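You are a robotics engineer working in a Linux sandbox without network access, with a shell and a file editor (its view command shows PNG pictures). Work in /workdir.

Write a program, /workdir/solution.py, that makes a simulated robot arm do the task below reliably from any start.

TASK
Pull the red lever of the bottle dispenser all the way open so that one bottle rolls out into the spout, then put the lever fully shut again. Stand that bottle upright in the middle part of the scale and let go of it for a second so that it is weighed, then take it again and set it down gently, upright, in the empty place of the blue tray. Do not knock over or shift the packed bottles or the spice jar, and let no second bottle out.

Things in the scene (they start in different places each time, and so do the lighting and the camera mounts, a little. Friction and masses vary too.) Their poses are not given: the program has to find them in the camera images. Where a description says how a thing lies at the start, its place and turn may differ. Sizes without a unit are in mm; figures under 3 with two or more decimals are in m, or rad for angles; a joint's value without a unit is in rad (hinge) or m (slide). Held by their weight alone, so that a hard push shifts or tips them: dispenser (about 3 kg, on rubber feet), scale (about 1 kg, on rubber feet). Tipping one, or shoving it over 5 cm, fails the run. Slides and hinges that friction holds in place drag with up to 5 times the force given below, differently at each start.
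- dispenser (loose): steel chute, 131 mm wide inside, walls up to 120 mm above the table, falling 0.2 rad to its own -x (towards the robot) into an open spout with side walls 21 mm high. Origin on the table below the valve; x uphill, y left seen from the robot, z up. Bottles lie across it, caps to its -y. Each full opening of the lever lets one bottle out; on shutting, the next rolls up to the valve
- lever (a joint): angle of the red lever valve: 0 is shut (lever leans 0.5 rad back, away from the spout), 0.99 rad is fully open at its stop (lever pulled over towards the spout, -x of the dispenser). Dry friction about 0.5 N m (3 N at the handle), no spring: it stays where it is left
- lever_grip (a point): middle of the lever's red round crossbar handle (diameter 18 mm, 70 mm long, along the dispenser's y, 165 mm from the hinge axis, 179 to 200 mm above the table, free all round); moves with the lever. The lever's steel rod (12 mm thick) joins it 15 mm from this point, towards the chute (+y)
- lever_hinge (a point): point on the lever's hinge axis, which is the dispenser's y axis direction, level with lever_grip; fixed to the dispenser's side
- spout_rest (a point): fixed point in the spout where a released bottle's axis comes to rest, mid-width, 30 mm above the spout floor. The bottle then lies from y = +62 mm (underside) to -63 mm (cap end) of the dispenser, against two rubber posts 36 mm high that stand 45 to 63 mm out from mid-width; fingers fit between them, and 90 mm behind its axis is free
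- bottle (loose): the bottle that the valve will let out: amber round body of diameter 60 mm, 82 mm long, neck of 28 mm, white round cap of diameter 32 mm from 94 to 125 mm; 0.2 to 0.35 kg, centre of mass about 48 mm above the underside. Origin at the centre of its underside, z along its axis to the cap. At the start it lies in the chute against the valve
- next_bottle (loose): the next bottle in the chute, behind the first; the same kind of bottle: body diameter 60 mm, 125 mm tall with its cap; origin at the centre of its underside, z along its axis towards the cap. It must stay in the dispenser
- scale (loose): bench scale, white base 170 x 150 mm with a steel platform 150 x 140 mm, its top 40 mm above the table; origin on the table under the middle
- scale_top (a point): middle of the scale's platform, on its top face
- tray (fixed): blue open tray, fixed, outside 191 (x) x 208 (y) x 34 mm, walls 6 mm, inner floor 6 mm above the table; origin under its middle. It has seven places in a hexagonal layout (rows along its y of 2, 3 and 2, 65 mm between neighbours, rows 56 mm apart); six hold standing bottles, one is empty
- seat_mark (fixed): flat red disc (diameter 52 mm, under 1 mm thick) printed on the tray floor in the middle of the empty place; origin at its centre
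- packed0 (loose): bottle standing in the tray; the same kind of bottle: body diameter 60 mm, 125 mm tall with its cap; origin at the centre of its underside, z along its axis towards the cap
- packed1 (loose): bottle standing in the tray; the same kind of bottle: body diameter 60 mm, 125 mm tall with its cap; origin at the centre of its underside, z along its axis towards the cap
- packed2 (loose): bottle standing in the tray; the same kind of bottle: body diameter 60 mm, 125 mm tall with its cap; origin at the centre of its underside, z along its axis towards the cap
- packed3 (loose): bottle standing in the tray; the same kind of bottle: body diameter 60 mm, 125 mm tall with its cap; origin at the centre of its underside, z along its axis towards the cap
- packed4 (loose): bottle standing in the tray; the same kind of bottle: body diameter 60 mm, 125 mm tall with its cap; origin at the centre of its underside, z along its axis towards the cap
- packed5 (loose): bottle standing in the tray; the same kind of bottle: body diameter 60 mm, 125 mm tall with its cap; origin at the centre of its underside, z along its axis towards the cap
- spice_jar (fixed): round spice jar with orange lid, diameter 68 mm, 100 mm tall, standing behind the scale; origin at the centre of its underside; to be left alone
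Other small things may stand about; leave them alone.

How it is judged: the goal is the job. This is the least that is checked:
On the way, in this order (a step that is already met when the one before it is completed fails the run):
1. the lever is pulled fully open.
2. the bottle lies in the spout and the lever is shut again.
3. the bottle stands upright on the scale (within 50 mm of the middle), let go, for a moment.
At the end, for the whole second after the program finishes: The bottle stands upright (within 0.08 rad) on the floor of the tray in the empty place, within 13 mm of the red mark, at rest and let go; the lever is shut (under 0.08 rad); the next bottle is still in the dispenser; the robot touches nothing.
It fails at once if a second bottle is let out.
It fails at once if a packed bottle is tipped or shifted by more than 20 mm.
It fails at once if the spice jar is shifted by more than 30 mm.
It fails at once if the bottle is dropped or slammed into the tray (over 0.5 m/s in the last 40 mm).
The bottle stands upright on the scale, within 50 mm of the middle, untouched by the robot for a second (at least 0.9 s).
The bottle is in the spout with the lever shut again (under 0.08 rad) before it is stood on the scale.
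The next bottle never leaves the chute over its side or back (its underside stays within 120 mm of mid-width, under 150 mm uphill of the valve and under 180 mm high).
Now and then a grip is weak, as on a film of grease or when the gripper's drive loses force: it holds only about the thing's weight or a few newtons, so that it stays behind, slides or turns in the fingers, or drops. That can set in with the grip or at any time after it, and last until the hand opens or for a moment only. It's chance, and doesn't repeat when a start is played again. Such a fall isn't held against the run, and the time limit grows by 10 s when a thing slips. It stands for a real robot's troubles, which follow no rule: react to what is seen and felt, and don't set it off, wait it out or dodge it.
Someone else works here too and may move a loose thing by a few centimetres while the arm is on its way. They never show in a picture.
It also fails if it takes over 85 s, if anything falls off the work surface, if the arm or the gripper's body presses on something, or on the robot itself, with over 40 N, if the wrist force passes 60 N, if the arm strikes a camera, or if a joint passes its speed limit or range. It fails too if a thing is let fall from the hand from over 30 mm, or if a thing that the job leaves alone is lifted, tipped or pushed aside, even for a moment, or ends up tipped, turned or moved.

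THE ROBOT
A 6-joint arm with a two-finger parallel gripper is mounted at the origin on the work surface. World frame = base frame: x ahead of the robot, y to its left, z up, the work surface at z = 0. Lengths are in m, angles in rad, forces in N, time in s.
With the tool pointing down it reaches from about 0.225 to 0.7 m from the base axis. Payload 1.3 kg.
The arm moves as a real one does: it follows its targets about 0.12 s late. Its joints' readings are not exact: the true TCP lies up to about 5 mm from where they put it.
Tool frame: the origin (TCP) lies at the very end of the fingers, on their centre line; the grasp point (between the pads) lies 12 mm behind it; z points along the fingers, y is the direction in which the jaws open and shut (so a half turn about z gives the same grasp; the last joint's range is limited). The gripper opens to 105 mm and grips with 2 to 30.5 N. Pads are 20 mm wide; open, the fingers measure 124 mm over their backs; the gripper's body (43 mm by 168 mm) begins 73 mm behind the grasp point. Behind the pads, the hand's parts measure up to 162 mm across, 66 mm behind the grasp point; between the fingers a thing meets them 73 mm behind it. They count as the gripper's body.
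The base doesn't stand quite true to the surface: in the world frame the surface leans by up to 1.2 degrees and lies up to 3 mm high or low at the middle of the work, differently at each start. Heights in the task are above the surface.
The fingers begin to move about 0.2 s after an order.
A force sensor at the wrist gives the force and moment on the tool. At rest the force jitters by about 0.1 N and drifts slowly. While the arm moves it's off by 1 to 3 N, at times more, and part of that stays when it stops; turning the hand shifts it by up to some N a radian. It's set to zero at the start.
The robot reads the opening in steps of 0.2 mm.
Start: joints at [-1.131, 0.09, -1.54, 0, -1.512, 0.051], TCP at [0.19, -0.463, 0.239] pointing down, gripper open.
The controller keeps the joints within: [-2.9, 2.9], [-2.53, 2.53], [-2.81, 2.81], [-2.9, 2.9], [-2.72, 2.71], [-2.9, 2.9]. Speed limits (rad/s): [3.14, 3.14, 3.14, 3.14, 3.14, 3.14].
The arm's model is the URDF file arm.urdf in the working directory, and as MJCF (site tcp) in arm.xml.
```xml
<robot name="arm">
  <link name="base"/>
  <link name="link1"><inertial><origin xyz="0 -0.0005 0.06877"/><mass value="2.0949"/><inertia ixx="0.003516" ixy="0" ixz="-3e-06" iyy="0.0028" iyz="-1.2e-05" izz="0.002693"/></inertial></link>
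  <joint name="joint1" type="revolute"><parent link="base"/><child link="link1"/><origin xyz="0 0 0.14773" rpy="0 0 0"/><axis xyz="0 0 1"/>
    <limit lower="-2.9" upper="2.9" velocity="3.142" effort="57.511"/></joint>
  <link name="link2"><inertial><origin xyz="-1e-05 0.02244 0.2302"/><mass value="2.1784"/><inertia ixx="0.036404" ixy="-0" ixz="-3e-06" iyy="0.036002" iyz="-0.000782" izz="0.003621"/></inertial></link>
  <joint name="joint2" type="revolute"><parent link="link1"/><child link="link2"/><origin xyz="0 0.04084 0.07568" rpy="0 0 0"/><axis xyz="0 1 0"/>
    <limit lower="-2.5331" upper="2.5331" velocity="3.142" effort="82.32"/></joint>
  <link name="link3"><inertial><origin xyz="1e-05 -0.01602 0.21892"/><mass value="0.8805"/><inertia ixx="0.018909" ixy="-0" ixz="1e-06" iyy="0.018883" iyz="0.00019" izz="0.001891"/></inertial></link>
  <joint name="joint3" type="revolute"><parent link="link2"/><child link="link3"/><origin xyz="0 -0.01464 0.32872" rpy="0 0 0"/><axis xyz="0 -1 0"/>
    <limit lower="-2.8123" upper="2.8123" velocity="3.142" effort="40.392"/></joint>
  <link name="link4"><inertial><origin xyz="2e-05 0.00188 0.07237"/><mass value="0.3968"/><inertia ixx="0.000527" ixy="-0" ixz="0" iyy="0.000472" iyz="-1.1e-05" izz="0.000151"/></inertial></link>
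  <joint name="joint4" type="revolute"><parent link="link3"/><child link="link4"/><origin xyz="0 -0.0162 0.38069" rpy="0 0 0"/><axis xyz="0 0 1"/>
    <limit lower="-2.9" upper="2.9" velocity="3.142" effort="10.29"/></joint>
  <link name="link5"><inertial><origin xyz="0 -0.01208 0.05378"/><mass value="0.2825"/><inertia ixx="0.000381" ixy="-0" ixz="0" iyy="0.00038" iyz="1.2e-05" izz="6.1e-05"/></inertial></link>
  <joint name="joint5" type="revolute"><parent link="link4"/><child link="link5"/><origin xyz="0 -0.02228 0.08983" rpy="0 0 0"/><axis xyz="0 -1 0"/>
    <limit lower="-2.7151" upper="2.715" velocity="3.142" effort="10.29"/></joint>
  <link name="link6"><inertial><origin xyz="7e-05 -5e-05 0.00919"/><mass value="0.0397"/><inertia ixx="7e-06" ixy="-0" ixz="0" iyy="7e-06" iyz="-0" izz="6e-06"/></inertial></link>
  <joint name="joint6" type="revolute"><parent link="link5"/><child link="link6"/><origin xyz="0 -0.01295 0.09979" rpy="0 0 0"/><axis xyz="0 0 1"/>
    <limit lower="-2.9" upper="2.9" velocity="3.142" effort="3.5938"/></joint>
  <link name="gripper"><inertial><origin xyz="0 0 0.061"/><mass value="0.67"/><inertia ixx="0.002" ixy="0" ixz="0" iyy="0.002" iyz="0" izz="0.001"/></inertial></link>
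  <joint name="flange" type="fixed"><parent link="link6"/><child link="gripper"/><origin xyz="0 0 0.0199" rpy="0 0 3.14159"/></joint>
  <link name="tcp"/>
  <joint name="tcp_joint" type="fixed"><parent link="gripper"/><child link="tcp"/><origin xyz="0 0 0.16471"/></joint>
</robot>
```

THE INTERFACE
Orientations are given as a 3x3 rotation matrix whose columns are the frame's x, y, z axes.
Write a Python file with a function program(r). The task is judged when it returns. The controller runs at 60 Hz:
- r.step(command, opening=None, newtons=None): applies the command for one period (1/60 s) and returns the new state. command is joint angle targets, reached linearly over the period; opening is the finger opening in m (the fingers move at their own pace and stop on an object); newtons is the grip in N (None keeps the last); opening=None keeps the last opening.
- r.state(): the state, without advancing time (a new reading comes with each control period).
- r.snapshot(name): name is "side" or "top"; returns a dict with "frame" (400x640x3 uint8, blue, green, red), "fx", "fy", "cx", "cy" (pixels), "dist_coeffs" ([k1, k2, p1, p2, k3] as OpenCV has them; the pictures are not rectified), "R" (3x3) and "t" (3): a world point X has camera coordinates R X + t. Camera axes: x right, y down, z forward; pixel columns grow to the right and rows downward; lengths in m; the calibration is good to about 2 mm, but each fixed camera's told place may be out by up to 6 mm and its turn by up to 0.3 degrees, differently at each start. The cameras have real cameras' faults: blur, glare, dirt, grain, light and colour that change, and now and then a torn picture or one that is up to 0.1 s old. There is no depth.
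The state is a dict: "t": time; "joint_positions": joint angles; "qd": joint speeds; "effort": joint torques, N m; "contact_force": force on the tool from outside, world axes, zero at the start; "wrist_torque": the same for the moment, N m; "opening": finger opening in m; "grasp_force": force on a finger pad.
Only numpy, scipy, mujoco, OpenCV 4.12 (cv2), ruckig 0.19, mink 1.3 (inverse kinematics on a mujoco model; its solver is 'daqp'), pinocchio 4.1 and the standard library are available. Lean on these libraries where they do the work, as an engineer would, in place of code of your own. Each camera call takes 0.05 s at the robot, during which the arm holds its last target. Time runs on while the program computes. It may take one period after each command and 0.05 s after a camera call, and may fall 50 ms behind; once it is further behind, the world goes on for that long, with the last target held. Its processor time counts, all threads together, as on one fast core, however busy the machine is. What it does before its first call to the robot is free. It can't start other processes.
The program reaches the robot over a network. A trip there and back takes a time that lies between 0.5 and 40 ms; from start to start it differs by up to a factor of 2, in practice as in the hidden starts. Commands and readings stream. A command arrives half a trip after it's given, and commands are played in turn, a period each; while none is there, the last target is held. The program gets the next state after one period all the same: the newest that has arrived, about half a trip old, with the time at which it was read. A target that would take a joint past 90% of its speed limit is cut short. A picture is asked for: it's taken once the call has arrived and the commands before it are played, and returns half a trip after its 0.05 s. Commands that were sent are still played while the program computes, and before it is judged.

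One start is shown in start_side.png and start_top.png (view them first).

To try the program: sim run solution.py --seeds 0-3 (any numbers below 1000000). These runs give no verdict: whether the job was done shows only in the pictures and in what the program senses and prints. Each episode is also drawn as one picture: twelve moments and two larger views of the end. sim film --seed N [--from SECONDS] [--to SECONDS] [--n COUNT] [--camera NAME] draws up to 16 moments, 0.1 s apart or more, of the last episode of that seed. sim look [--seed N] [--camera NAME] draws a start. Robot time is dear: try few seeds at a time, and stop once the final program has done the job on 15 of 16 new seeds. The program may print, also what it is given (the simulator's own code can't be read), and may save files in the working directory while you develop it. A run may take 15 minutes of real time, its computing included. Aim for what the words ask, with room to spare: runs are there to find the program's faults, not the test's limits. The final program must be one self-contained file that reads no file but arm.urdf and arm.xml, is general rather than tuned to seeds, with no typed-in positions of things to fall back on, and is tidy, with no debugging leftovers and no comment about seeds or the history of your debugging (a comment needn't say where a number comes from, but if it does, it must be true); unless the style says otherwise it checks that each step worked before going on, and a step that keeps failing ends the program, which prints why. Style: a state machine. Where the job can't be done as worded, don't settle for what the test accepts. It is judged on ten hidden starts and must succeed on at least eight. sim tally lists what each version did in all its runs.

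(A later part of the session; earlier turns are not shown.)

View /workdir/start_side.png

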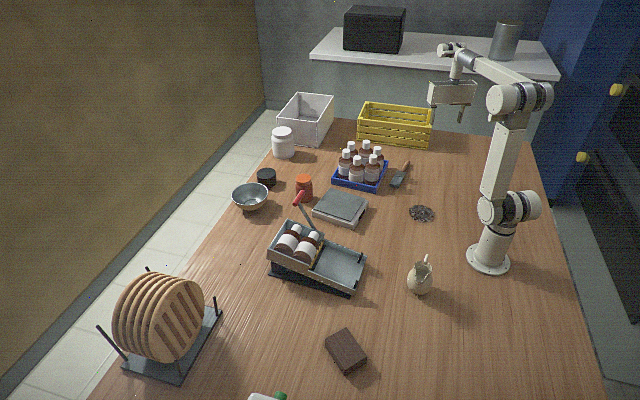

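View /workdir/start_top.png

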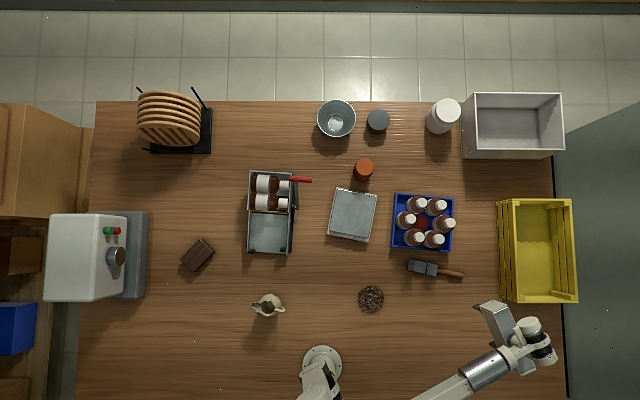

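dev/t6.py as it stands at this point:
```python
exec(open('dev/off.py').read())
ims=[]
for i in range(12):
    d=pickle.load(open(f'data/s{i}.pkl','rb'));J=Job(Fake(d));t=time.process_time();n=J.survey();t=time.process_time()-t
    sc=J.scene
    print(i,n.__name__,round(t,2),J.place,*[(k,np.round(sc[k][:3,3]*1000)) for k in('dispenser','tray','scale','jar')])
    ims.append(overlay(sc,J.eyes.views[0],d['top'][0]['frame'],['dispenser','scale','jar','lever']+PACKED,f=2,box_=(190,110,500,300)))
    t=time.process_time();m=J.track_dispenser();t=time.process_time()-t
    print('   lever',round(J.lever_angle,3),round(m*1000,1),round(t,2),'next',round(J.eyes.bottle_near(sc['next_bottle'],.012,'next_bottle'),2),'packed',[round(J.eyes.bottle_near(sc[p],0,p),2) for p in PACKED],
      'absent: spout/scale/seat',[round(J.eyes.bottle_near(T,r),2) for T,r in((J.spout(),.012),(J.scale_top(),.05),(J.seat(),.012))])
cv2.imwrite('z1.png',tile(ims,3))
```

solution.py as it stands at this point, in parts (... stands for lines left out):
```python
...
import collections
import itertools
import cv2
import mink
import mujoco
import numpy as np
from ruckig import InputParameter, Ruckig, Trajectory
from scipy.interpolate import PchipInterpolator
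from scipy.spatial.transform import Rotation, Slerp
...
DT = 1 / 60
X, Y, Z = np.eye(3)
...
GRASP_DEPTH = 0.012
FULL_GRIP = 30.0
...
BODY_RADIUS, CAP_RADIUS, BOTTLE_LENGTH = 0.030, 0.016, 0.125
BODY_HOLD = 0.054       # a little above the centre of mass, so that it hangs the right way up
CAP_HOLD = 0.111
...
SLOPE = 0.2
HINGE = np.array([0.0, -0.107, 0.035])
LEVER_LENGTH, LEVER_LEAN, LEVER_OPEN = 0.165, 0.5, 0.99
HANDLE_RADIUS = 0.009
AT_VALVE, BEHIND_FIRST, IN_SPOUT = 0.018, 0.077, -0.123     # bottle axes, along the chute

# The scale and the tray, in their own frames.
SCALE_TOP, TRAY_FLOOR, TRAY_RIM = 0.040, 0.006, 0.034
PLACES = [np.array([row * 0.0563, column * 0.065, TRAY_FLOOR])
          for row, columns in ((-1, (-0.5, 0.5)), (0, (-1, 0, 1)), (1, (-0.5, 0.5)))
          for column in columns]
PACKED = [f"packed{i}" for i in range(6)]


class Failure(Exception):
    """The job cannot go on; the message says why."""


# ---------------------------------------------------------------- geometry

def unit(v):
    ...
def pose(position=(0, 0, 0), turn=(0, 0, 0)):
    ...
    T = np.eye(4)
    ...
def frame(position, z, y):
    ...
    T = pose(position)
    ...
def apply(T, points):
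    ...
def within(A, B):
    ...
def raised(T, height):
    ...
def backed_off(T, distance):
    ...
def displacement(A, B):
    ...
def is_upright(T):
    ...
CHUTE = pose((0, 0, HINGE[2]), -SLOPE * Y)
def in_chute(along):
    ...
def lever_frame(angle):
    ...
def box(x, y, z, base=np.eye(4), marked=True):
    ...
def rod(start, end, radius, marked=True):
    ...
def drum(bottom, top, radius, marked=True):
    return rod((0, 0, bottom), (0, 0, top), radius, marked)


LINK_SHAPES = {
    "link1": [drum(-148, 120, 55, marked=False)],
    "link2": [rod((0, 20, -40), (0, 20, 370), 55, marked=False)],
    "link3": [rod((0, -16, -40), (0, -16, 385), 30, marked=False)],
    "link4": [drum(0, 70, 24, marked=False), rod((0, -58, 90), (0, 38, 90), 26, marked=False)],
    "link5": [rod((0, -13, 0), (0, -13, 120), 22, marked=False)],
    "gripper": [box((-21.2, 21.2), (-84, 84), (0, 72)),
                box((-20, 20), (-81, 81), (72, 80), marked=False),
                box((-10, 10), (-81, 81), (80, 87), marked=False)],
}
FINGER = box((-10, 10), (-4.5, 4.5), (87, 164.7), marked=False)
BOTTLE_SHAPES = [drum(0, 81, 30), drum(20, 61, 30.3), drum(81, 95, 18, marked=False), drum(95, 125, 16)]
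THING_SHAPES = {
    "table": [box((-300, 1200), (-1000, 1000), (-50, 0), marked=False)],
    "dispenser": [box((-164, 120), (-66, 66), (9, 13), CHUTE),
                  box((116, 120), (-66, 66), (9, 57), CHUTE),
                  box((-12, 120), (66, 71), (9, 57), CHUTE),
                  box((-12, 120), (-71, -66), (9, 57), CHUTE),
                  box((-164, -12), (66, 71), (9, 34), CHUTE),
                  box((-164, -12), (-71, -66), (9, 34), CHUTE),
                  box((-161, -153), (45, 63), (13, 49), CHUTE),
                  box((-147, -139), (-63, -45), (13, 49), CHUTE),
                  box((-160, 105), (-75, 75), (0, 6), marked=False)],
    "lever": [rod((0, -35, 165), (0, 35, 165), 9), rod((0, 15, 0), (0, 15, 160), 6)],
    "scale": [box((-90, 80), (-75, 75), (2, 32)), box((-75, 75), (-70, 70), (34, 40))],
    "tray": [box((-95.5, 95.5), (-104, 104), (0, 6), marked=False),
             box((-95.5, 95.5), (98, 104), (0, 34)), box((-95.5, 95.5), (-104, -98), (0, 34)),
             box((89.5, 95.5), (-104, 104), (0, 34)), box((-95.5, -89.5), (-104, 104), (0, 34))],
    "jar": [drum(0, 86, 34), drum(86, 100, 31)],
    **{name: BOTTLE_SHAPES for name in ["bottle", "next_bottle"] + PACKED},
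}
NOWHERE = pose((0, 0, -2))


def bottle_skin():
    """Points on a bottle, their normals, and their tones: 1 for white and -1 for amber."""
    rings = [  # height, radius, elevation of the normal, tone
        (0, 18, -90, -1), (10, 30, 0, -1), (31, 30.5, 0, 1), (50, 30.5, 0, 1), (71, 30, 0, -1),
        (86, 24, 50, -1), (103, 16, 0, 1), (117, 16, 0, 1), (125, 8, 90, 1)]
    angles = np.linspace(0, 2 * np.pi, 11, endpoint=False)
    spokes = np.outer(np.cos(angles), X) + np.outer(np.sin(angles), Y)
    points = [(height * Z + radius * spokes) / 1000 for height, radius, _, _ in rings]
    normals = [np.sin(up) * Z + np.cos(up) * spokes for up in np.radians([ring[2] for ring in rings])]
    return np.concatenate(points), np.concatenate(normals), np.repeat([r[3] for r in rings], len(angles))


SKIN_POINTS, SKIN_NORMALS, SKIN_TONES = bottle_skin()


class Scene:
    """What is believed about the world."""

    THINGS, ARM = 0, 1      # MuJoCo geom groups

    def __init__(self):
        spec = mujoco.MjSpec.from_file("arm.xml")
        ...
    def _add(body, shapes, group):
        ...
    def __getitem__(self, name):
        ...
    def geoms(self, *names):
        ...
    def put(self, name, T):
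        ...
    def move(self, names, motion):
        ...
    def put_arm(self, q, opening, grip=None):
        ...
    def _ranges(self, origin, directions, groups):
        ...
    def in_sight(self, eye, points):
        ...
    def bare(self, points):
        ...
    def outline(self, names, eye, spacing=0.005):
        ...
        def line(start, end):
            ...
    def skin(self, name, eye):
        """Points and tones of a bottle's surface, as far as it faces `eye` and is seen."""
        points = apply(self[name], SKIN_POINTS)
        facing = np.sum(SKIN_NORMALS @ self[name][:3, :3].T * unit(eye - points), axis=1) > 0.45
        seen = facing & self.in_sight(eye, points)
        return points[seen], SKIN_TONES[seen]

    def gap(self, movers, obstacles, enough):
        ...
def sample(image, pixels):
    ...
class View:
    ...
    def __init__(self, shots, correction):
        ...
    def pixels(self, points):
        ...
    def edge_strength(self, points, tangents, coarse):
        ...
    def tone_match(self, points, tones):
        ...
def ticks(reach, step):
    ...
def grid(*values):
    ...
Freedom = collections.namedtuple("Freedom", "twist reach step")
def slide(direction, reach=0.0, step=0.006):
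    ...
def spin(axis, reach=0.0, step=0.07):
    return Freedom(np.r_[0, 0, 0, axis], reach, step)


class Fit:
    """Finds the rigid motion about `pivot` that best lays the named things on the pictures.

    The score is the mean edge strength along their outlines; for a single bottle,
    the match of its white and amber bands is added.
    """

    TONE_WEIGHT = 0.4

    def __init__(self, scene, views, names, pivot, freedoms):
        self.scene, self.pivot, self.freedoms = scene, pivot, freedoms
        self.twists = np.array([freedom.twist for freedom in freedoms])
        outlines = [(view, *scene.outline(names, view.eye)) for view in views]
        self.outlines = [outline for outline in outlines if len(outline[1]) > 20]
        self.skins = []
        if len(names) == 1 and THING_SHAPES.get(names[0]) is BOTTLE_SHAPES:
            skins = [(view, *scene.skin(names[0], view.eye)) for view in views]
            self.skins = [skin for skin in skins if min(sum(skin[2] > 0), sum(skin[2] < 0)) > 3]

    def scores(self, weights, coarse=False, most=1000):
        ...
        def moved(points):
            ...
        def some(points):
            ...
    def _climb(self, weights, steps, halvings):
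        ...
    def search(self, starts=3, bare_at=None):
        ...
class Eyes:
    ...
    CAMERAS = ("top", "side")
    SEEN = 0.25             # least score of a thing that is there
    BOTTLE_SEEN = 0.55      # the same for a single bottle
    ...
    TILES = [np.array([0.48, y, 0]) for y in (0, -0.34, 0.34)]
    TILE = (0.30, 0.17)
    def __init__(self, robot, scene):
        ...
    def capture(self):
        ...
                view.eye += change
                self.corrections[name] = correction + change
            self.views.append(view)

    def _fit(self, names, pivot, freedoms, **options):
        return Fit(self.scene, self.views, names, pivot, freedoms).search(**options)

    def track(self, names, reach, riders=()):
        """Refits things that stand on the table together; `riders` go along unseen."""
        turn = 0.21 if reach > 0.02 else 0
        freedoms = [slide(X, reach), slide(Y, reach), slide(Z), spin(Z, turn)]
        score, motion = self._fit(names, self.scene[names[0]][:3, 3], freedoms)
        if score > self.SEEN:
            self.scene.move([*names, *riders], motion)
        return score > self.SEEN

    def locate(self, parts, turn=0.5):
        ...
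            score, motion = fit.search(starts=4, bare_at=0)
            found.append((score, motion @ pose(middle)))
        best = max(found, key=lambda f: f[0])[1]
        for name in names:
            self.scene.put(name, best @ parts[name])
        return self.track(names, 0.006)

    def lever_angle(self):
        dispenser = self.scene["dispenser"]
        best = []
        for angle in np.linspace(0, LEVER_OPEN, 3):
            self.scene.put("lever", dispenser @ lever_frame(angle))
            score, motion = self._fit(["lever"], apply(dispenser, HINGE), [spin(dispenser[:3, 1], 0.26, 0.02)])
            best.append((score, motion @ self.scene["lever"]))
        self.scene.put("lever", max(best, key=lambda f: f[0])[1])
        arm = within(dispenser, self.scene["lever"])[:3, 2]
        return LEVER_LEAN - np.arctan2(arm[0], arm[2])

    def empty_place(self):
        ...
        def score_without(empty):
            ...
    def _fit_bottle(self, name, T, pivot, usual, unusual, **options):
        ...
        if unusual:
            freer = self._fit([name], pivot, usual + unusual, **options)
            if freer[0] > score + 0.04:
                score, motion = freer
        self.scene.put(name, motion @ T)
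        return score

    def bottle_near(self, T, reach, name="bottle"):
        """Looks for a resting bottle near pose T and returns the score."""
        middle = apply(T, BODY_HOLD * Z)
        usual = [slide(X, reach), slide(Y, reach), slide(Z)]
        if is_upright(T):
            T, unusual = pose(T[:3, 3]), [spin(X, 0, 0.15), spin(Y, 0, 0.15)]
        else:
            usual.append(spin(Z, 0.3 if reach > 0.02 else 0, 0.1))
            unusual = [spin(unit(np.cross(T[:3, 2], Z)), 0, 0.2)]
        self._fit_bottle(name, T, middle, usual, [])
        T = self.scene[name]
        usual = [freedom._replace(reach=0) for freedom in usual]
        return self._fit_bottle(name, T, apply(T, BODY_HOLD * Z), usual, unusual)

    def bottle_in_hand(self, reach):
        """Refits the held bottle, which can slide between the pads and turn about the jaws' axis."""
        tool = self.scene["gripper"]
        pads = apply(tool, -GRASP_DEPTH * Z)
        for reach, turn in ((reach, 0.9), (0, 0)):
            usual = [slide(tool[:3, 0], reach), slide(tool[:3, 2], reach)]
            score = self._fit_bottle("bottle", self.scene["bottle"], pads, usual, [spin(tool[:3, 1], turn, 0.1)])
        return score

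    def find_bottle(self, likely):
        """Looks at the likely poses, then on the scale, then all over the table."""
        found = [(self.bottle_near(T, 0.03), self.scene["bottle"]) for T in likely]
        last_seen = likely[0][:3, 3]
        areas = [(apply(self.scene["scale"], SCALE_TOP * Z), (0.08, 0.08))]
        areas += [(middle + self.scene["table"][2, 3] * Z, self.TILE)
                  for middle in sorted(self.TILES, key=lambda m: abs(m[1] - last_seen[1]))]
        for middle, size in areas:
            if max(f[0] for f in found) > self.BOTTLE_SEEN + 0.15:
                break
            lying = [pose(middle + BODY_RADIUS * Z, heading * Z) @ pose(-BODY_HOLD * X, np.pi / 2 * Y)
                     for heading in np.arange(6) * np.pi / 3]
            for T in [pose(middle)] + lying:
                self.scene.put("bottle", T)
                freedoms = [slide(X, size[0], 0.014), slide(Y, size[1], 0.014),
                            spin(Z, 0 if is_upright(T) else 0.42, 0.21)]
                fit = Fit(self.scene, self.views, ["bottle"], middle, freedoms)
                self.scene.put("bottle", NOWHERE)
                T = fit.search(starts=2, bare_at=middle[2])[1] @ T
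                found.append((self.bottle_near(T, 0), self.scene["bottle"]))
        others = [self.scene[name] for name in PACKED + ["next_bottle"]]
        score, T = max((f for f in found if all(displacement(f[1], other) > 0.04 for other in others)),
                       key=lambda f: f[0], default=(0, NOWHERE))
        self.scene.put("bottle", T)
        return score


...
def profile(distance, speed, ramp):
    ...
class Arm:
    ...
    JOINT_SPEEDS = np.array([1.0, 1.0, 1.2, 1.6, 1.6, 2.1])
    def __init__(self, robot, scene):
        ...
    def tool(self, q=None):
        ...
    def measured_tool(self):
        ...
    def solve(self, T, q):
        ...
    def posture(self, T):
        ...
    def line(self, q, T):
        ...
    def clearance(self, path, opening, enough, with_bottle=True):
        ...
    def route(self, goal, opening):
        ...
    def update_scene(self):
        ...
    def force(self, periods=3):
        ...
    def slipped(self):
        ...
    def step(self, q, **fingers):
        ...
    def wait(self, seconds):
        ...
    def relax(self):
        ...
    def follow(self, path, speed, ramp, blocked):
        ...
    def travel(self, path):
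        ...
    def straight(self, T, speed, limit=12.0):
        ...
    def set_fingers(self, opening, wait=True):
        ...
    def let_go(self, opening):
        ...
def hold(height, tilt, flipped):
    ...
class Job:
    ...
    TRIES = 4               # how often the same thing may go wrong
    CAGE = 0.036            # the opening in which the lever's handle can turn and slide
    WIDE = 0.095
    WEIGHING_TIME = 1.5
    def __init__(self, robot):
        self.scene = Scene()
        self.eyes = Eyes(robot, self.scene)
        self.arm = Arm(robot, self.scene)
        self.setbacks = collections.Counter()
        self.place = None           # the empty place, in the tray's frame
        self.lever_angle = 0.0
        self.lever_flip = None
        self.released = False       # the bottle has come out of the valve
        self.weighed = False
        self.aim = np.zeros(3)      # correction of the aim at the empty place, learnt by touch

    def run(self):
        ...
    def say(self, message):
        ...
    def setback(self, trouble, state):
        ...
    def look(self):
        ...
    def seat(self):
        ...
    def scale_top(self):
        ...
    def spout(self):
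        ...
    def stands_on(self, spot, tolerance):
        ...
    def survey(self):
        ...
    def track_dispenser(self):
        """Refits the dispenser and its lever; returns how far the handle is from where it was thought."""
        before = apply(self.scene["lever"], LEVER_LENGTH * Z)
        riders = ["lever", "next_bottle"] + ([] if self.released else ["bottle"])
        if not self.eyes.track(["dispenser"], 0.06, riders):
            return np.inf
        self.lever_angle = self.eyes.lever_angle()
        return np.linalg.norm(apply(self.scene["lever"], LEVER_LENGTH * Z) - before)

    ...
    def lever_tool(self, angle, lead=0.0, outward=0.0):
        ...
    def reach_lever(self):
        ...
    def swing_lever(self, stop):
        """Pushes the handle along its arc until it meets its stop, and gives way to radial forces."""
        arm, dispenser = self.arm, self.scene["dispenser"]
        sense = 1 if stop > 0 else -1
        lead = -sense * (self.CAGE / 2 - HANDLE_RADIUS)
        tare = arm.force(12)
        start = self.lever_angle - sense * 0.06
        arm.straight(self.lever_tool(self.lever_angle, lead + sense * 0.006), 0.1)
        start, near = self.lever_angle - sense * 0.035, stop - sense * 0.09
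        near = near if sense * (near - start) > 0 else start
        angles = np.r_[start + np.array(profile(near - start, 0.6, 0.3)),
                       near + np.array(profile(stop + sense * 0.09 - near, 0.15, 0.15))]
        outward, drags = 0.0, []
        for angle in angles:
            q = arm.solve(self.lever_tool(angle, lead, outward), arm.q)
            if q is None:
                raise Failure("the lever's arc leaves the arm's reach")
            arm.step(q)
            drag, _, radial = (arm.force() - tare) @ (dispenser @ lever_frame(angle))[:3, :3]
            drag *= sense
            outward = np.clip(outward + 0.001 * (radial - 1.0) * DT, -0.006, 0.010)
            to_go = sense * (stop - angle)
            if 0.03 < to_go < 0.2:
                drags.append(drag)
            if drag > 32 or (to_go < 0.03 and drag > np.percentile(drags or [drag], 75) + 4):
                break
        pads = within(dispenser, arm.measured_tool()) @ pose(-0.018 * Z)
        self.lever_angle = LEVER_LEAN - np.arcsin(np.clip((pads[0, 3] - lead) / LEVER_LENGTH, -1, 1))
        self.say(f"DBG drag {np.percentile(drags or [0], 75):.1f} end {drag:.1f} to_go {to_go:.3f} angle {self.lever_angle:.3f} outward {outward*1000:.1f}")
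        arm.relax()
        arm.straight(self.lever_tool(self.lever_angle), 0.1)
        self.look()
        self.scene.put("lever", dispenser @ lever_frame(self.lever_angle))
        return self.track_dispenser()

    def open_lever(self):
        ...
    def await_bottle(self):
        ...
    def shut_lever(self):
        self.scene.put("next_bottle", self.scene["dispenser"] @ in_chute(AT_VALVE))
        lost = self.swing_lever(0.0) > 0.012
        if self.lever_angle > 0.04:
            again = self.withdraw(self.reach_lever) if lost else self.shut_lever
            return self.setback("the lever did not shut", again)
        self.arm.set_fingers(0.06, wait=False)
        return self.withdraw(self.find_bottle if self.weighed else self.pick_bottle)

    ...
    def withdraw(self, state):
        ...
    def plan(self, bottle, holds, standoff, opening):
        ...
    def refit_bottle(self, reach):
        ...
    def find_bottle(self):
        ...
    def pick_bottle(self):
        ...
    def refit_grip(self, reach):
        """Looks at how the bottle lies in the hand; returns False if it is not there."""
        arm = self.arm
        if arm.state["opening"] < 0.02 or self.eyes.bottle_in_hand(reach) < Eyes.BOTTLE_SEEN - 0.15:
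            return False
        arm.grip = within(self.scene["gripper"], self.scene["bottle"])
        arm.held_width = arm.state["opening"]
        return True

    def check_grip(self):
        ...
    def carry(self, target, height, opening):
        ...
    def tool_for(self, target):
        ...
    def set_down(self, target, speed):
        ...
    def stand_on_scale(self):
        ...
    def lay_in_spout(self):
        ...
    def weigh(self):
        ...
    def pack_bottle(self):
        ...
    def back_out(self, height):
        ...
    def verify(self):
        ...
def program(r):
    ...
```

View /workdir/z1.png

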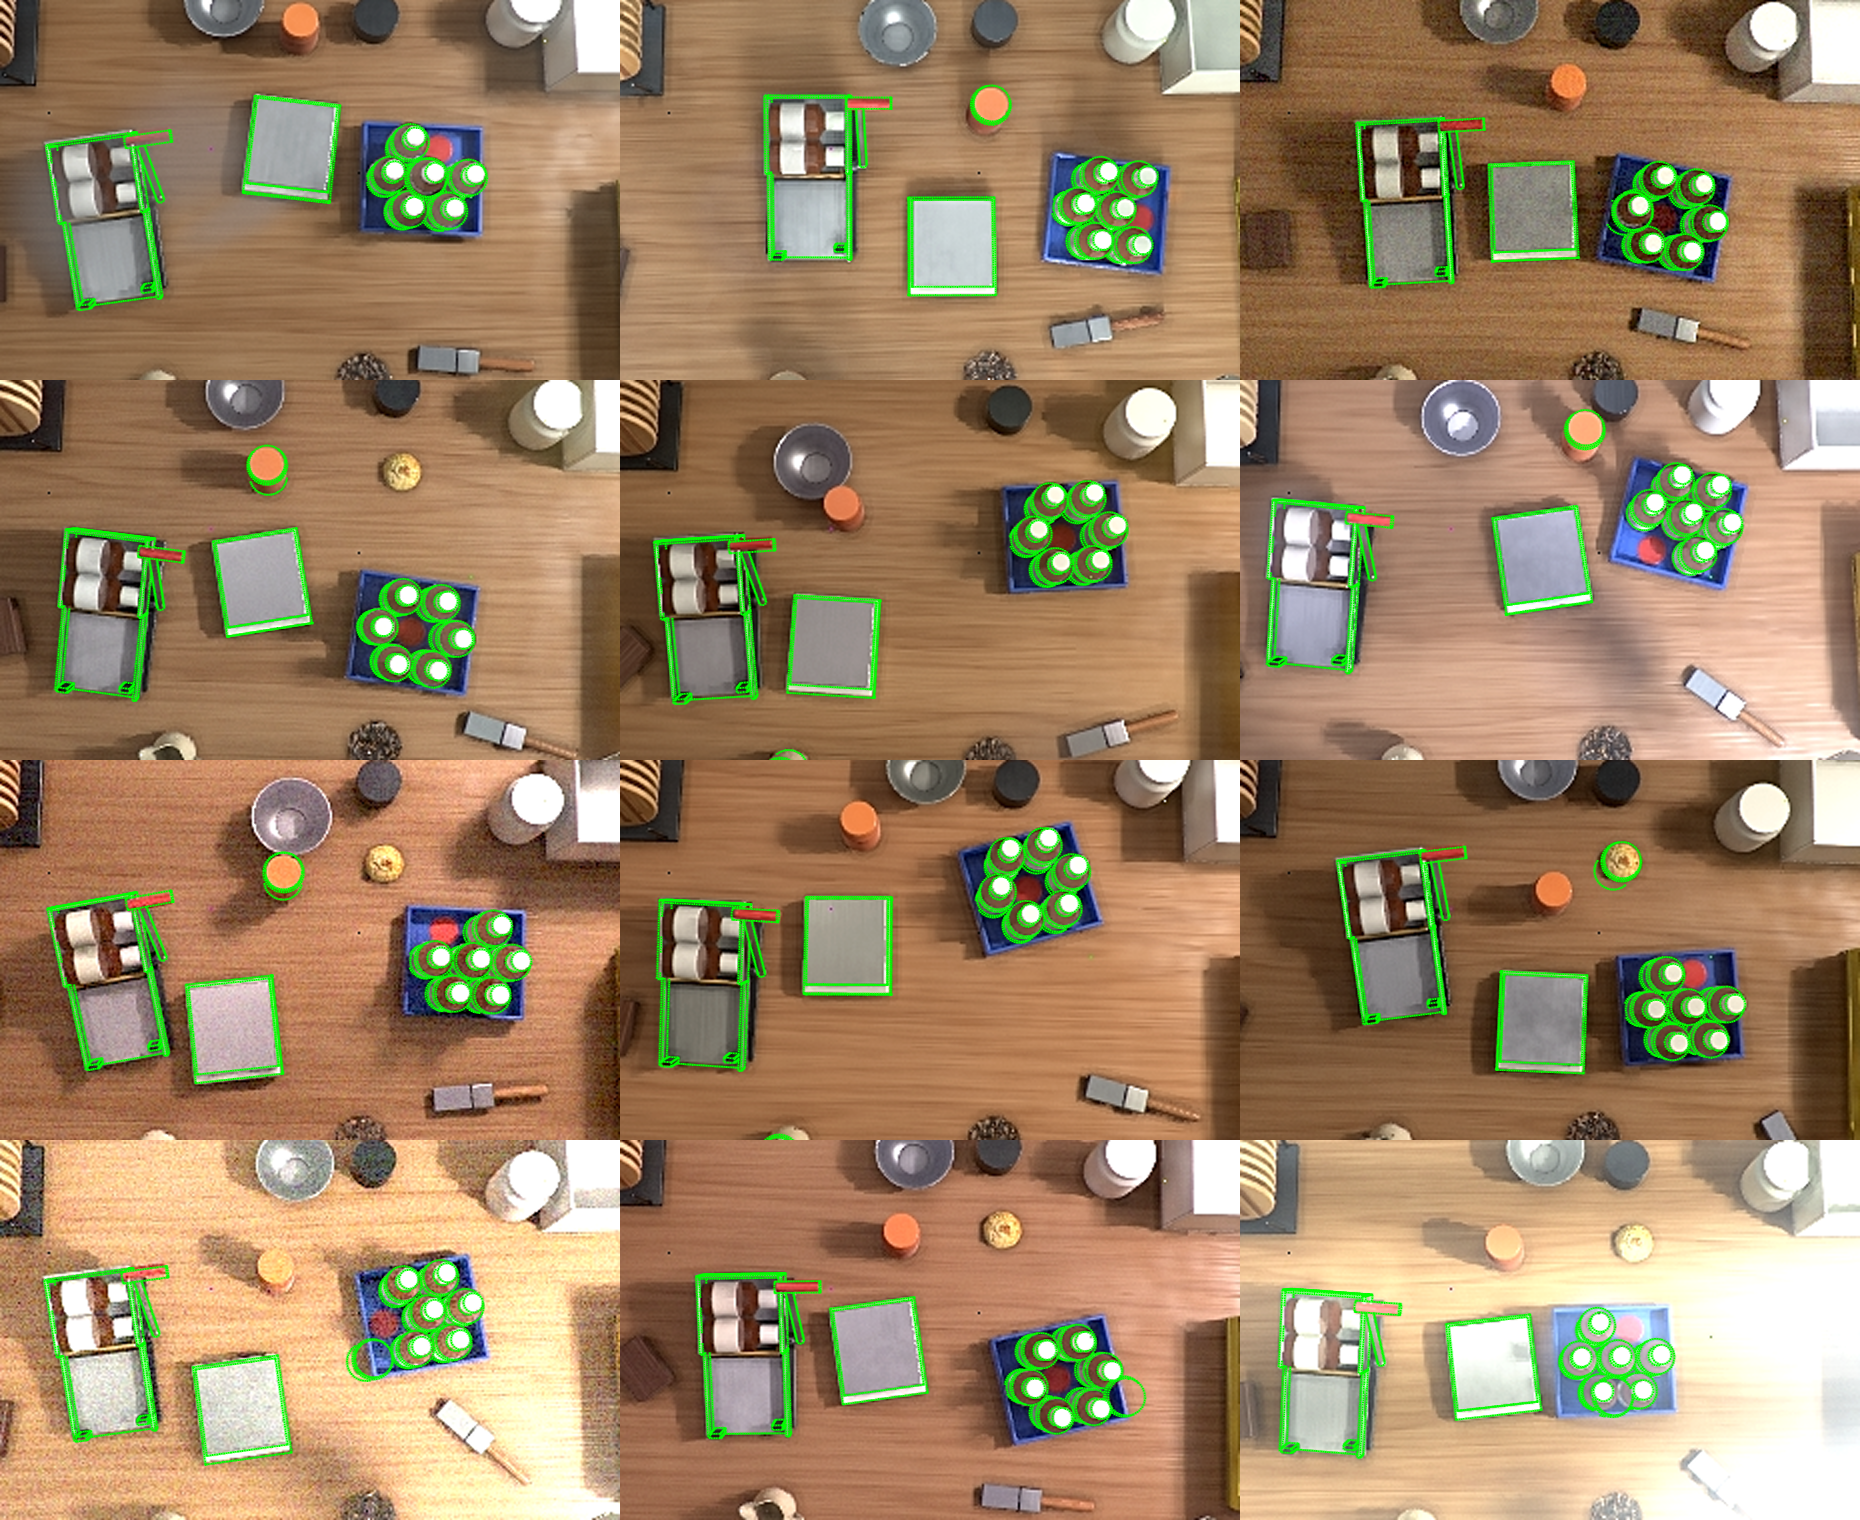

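```bash
cd /workdir; python3 - <<'E'
s=open('solution.py').read()
a=s.index('def bottle_skin():');b=s.index('class Scene:')
s=s[:a]+'''def skin(rings):
    """Points, normals and tones on a round thing. A ring is (height, radius, normal's elevation, tone)."""
    angles = np.linspace(0, 2 * np.pi, 11, endpoint=False)
    spokes = np.outer(np.cos(angles), X) + np.outer(np.sin(angles), Y)
    points = [(height * Z + radius * spokes) / 1000 for height, radius, _, _ in rings]
    normals = [np.sin(up) * Z + np.cos(up) * spokes for up in np.radians([ring[2] for ring in rings])]
    return np.concatenate(points), np.concatenate(normals), np.repeat([r[3] for r in rings], len(angles))


PALE, REDDISH = 1, -1
BOTTLE_SKIN = skin([(0, 18, -90, REDDISH), (10, 30, 0, REDDISH), (31, 30.5, 0, PALE), (50, 30.5, 0, PALE),
                    (71, 30, 0, REDDISH), (86, 24, 50, REDDISH), (103, 16, 0, PALE), (117, 16, 0, PALE),
                    (125, 8, 90, PALE)])
SKINS = {name: BOTTLE_SKIN for name in BOTTLES}
SKINS["jar"] = skin([(100, 22, 90, REDDISH), (45, 34, 0, REDDISH), (0, 55, 90, PALE), (0, 70, 90, PALE)])


'''+s[b:]
s=s.replace('''for name in ["bottle", "next_bottle"] + PACKED},''','for name in BOTTLES},')
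s=s.replace('''PACKED = [f"packed{i}" for i in range(6)]
''','''PACKED = [f"packed{i}" for i in range(6)]
BOTTLES = ["bottle", "next_bottle"] + PACKED
''')
s=s.replace('''        """Points and tones of a bottle's surface, as far as it faces `eye` and is seen."""
        points = apply(self[name], SKIN_POINTS)
        facing = np.sum(SKIN_NORMALS @ self[name][:3, :3].T * unit(eye - points), axis=1) > 0.45
        seen = facing & self.in_sight(eye, points)
        return points[seen], SKIN_TONES[seen]''','''        """Points and tones of a round thing's surface, as far as it faces `eye` and is seen."""
        points, normals, tones = SKINS[name]
        points = apply(self[name], points)
        facing = np.sum(normals @ self[name][:3, :3].T * unit(eye - points), axis=1) > 0.45
        seen = facing & self.in_sight(eye, points)
        return points[seen], tones[seen]''')
s=s.replace('if len(names) == 1 and THING_SHAPES.get(names[0]) is BOTTLE_SHAPES:','if len(names) == 1 and names[0] in SKINS:')
s=s.replace('''for a single bottle,
    the match of its white and amber bands is added.''','''for a single bottle or
    the jar, the match of its pale and reddish parts is added.''')
s=s.replace('''        riders = ["lever", "next_bottle"] + ([] if self.released else ["bottle"])
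        if not self.eyes.track(["dispenser"], 0.06, riders):''','''        parts = ["dispenser", "lever", "next_bottle"] + ([] if self.released else ["bottle"])
        if not self.eyes.track(parts, 0.06):''')
s=s.replace('''    def track(self, names, reach, riders=()):
        """Refits things that stand on the table together; `riders` go along unseen."""''','''    def track(self, names, reach):
        """Refits things that stand on the table together; returns whether they were seen."""''').replace('self.scene.move([*names, *riders], motion)','self.scene.move(names, motion)')
s=s.replace('''        start = self.lever_angle - sense * 0.06
''','')
open('solution.py','w').write(s)
E
OMP_NUM_THREADS=1 OPENBLAS_NUM_THREADS=1 python3 dev/t6.py | cut -c1-220
cat > dev/tail.py <<'E'

# ---- dev logging
import pickle as _pk, time as _tm
_LOG=dict(steps=[],looks=[],ev=[])
class _R:
    def __init__(s,r): s.r=r; s.shots={}
    def state(s): return s.r.state()
    def step(s,q,**k):
        st=s.r.step(q,**k); _LOG['steps'].append((np.array(q),k,st)); return st
    def snapshot(s,n):
        x=s.r.snapshot(n); s.shots[n]=(s.shots.get(n,[])+[x])[-3:]; return x
def _wrap(cls,name,after):
    f=getattr(cls,name)
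    def g(self,*a,**k):
        t=_tm.process_time(); out=f(self,*a,**k); after(self,a,out,_tm.process_time()-t); return out
    setattr(cls,name,g)
_mm=lambda v:np.round(np.array(v)*1000,1)
def _cap(e,a,out,dt):
    _LOG['looks'].append(dict(state=e.robot.state(),shots={n:list(v) for n,v in e.robot.shots.items()},before=dict(e.scene.poses),after=dict(e.scene.poses),eyes=[v.eye for v in e.views],corr=dict(e.corrections)))
    print(f"        look{len(_LOG['looks'])-1}",*[None if c is None else _mm(v.R[:2]@c) for v,c in zip(e.views,e.corrections.values())])
def _upd(e): _LOG['looks'][-1]['after']=dict(e.scene.poses)
_wrap(Eyes,'capture',_cap)
_wrap(Eyes,'track',lambda e,a,o,dt:(_upd(e),print('          track',a[0][0],o,_mm(e.scene[a[0][0]][:3,3]),round(np.arctan2(e.scene[a[0][0]][1,0],e.scene[a[0][0]][0,0]),3),f'{dt:.2f}s')))
_wrap(Eyes,'lever_angle',lambda e,a,o,dt:(_upd(e),print(f'          lever {o:.3f}')))
for _n in('bottle_near','bottle_in_hand','find_bottle'):
    _wrap(Eyes,_n,lambda e,a,o,dt,n=_n:(_upd(e),(n!='bottle_near' or a[1]>0) and print(f'          {n} {o:.2f}',_mm(e.scene['bottle'][:3,3]),np.round(e.scene['bottle'][:3,2],3),'was',_mm(_LOG['looks'][-1]['before']['bottle'][:3,3]),f'{dt:.2f}s')))
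_wrap(Job,'plan',lambda e,a,o,dt:print(f'          plan {dt:.2f}s',None if o[0] is None else (np.round(o[0][:3,2],2),np.round(o[1][-1],2))))
_wrap(Job,'say',lambda e,a,o,dt:_LOG['ev'].append((e.arm.state['t'],a[0])))
_wrap(Job,'verify',lambda e,a,o,dt:print('   place',e.place,'offset',_mm(within(e.seat(),e.scene['bottle'])[:3,3])))
_prog=program
def program(r):
    np.set_printoptions(suppress=True,linewidth=200)
    try: _prog(_R(r))
    finally:
        key=int(abs(_LOG['looks'][0]['shots']['top'][0]['t']).sum()*1e8)%10**7
        print('KEY',key); _pk.dump(_LOG,open(f'/workdir/data/run_{key}.pkl','wb'))
E
cat > dev/go.sh <<'E'
#!/bin/bash
# usage: go.sh seeds [extra-file]
cd /workdir; cat solution.py $2 dev/tail.py > dev/logged.py
sim run dev/logged.py --seeds $1 > dev/last.log 2>&1
python3 - <<'P'
import re,os
seed=None;txt={}
for l in open('dev/last.log'):
    m=re.match(r'seed (\d+):',l)
    if m: seed=m.group(1)
    txt.setdefault(seed,[]).append(l)
    m=re.search(r'KEY (\d+)',l)
    if m: os.replace(f'data/run_{m.group(1)}.pkl',f'data/r{seed}.pkl')
for s,t in txt.items(): open(f'data/r{s}.txt','w').write(''.join(t))
P
E
chmod +x dev/go.sh
```

```bash
cd /workdir; dev/go.sh 10; cat dev/last.log
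```

```text
0 reach_lever 2.09 [ 0.0563 -0.0325  0.006 ] ('dispenser', array([525., 268.,   3.])) ('tray', array([ 568., -278.,   -4.])) ('scale', array([630., -51.,   0.])) ('jar', array([ 613., -143.,   -8.]))
   lever 0.003 0.4 0.09 next 0.78 packed [0.89, 0.8, 0.87, 0.81, 0.77, 0.79] absent: spout/scale/seat [0.4, 0.28, 0.53]
1 reach_lever 2.09 [ 0.    -0.065  0.006] ('dispenser', array([604., 134.,  -6.])) ('tray', array([ 510., -386.,   -3.])) ('scale', array([ 460., -110.,   -1.])) ('jar', array([ 692., -178.,   -6.]))
   lever 0.004 0.9 0.14 next 0.86 packed [0.89, 0.9, 0.9, 0.88, 0.87, 0.84] absent: spout/scale/seat [0.4, 0.33, 0.59]
2 reach_lever 1.71 [0.    0.    0.006] ('dispenser', array([550., 169.,   2.])) ('tray', array([ 508., -285.,   -4.])) ('scale', array([521., -52.,   1.])) ('jar', array([ 558., -146.,    8.]))
   lever 0.014 2.3 0.09 next 0.86 packed [0.9, 0.83, 0.92, 0.86, 0.93, 0.94] absent: spout/scale/seat [0.29, 0.42, 0.5]
3 reach_lever 1.76 [0.    0.    0.006] ('dispenser', array([472., 305.,  -8.])) ('tray', array([ 427., -229.,  -10.])) ('scale', array([516.,  37.,  -8.])) ('jar', array([708.,  32.,  -6.]))
   lever 0.005 1.9 0.1 next 0.87 packed [0.83, 0.82, 0.8, 0.8, 0.87, 0.84] absent: spout/scale/seat [0.34, 0.31, 0.44]
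4 reach_lever 1.86 [0.    0.    0.006] ('dispenser', array([496., 324.,  -2.])) ('tray', array([ 626., -301.,   -3.])) ('scale', array([432., 105.,   1.])) ('jar', array([667.,  90.,  -5.]))
   lever -0.009 1.4 0.14 next 0.83 packed [0.87, 0.77, 0.81, 0.77, 0.9, 0.81] absent: spout/scale/seat [0.33, 0.38, 0.54]
5 reach_lever 2.16 [-0.0563  0.0325  0.006 ] ('dispenser', array([546., 319.,   2.])) ('tray', array([ 626., -312.,   -8.])) ('scale', array([568., -66.,  -2.])) ('jar', array([ 782., -143.,  -14.]))
   lever 0.004 0.9 0.14 next 0.86 packed [0.82, 0.79, 0.8, 0.83, 0.81, 0.82] absent: spout/scale/seat [0.36, 0.36, 0.33]
6 reach_lever 2.12 [0.0563 0.0325 0.006 ] ('dispenser', array([525., 267.,   3.])) ('tray', array([ 541., -349.,    2.])) ('scale', array([426.,  52.,   3.])) ('jar', array([ 541., -348.,  -13.]))
   lever 0.019 2.0 0.14 next 0.84 packed [0.94, 0.79, 0.91, 0.95, 0.74, 0.82] absent: spout/scale/seat [0.37, 0.37, 0.41]
7 reach_lever 2.04 [0.    0.    0.006] ('dispenser', array([505., 329.,   4.])) ('tray', array([ 667., -226.,   -4.])) ('scale', array([563.,  91.,  -1.])) ('jar', array([766.,  74.,  -3.]))
   lever 0.0 0.0 0.09 next 0.85 packed [0.88, 0.83, 0.81, 0.79, 0.83, 0.81] absent: spout/scale/seat [0.32, 0.26, 0.59]
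8 reach_lever 1.65 [ 0.0563 -0.0325  0.006 ] ('dispenser', array([592., 190.,  -6.])) ('tray', array([ 459., -316.,   -2.])) ('scale', array([432., -74.,  -2.])) ('jar', array([628., -29.,  -7.]))
   lever 0.002 1.9 0.11 next 0.83 packed [0.88, 0.79, 0.86, 0.82, 0.78, 0.75] absent: spout/scale/seat [0.39, 0.29, 0.54]
9 reach_lever 1.68 [0.    0.065 0.006] ('dispenser', array([546., 287.,  -6.])) ('tray', array([ 575., -276.,   -3.])) ('scale', array([424.,  48.,  -1.])) ('jar', array([448., 225.,   2.]))
   lever -0.017 2.1 0.09 next 0.83 packed [0.87, 0.83, 0.87, 0.83, 0.85, 0.83] absent: spout/scale/seat [0.35, 0.34, 0.38]
10 reach_lever 1.74 [0.    0.    0.006] ('dispenser', array([502., 234.,   0.])) ('tray', array([ 450., -317.,   -4.])) ('scale', array([496.,   5.,  -1.])) ('jar', array([782., 472.,   6.]))
   lever -0.001 1.3 0.15 next 0.84 packed [0.92, 0.83, 0.86, 0.81, 0.93, 0.8] absent: spout/scale/seat [0.4, 0.33, 0.53]
11 reach_lever 1.7 [ 0.0563 -0.0325  0.006 ] ('dispenser', array([501., 332.,  -6.])) ('tray', array([ 497., -170.,   -6.])) ('scale', array([492.,  44.,  -7.])) ('jar', array([368., 285.,   0.]))
   lever 0.01 1.7 0.1 next 0.84 packed [0.72, 0.73, 0.72, 0.78, 0.75, 0.75] absent: spout/scale/seat [0.34, 0.32, 0.41]
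```

```text
seed 10: ran (46.91 s, 2.18 s of it while the program computed)
  peaks (forces smoothed over 0.04 s; joint_speed as a share of its limit): {'wrist_N': 17.87, 'joint_speed': 0.67}
  printed:
      0.0 s  survey
            look0 [0.6 1.1] [ 3.2 -3.6]
              track dispenser True [501.8 233.9  -0.4] 0.038 0.04s
              track tray True [ 450.  -317.1   -3.8] 0.242 0.05s
              track scale True [496.5   4.9  -1.5] 0.162 0.02s
              track jar True [510.8 334.   -7.1] -0.094 0.02s
      0.1 s  reach_lever
            look1 [0.6 1.4] [ 1.4 -5. ]
              track dispenser True [502.1 234.6   1.9] 0.042 0.11s
              lever -0.003
            look2 [0.6 1.5] [ 1.1 -4.9]
              track dispenser True [502.1 234.6   1.9] 0.042 0.07s
              lever -0.004
      6.8 s  open_lever
     10.0 s  DBG drag 5.5 end 10.0 to_go -0.026 angle 0.988 outward 1.4
            look3 [0.6 2.2] [ 2.1 -4. ]
              track dispenser True [500.6 234.6   0. ] 0.059 0.11s
              lever 0.979
     10.6 s  await_bottle
              bottle_near 0.86 [368.7 290.   55. ] [ 0.041 -0.999  0.   ] was [370.6 291.2  54.6] 0.08s
     10.6 s  shut_lever
     14.3 s  DBG drag 6.3 end 12.9 to_go -0.018 angle -0.003 outward 3.6
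            look4 [0.4 2. ] [ 1.6 -4.6]
              track dispenser True [502.1 234.3   1.5] 0.046 0.11s
              lever -0.006
     16.4 s  pick_bottle
              plan 0.08s (array([ 0.15,  0.55, -0.82]), array([ 0.19, -0.34, -2.28,  0.64, -1.02,  1.37]))
            look5 [0.8 1.9] [ 1.7 -5. ]
              bottle_near 0.86 [369.1 289.6  56.1] [ 0.047 -0.999  0.   ] was [368.7 290.   55. ] 0.10s
            look6 [1.5 2.2] [ 2.4 -5. ]
              bottle_near 0.81 [368.7 289.7  56.8] [ 0.034 -0.999  0.   ] was [369.1 289.6  56.1] 0.07s
     21.7 s  stand_on_scale
              plan 0.02s (array([ 0.3 ,  0.79, -0.54]), array([-0.45,  0.22, -1.87,  1.03, -1.36, -2.06]))
            look7 [0.4 1.4] [ 2.9 -5.9]
              bottle_in_hand 0.83 [496.6   4.7  84.1] [-0.002  0.002  1.   ] was [496.8   5.4  84.6] 0.12s
              track scale True [496.5   7.1   4.5] 0.158 0.10s
     26.8 s  DBG touched True height -1.2 force [-0.3 -0.6  5.4]
     28.2 s  weigh
            look8 [-0.2  1.6] [ 2.4 -5.9]
              bottle_near 0.87 [498.2   7.7  42.9] [0. 0. 1.] was [497.1   7.7  43.3] 0.07s
              track scale True [496.5   8.3   5.2] 0.154 0.09s
     29.7 s  pick_bottle
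              plan 0.02s (array([ 0.12,  0.46, -0.88]), array([-0.29,  0.05, -1.67,  0.5 , -1.45, -1.67]))
            look9 [-0.1  1.6] [ 2.3 -5.9]
              bottle_near 0.86 [498.2   8.1  43.3] [0. 0. 1.] was [498.2   7.7  42.9] 0.07s
            look10 [0.3 1.4] [ 2.8 -5. ]
              bottle_near 0.83 [498.2   6.6  40.6] [0. 0. 1.] was [498.2   8.1  43.3] 0.06s
     34.8 s  pack_bottle
              plan 0.03s (array([ 0.39,  0.28, -0.88]), array([-0.81,  0.17, -1.45,  0.5 , -1.47, -1.48]))
            look11 [-1.   0.9] [ 2.4 -4.6]
              bottle_in_hand 0.73 [ 451.1 -316.   157.4] [0. 0. 1.] was [ 450.  -316.8  157.5] 0.12s
              track tray True [ 449.2 -314.1   -1.5] 0.242 0.04s
            look12 [-0.6  0.2] [ 2.5 -4.6]
              bottle_in_hand 0.71 [ 449.9 -313.8  110.4] [-0.  0.  1.] was [ 449.3 -314.3  109.5] 0.10s
              track tray True [ 450.4 -315.3   -1.5] 0.242 0.03s
     43.3 s  DBG touched True height 0.6 force [0.2 1.2 6.4]
     44.8 s  g
            look13 [-1.1  0.3] [ 2.7 -5.1]
              bottle_near 0.87 [ 450.8 -312.7    7.7] [0. 0. 1.] was [ 451.5 -315.3    5.1] 0.05s
              track tray True [ 449.6 -314.5   -0.4] 0.246 0.04s
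              track dispenser True [501.8 235.4   3. ] 0.042 0.11s
              lever -0.018
     44.9 s  done: the bottle stands 2.1 mm from the mark, the lever is at -0.018 rad
       place [0.    0.    0.006] offset [1.6 1.5 2.1]
    KEY 5089894
seed 10 drawn, picture: /workdir/pics/film_14_10.png
1 run
```

View /workdir/pics/film_14_10.png

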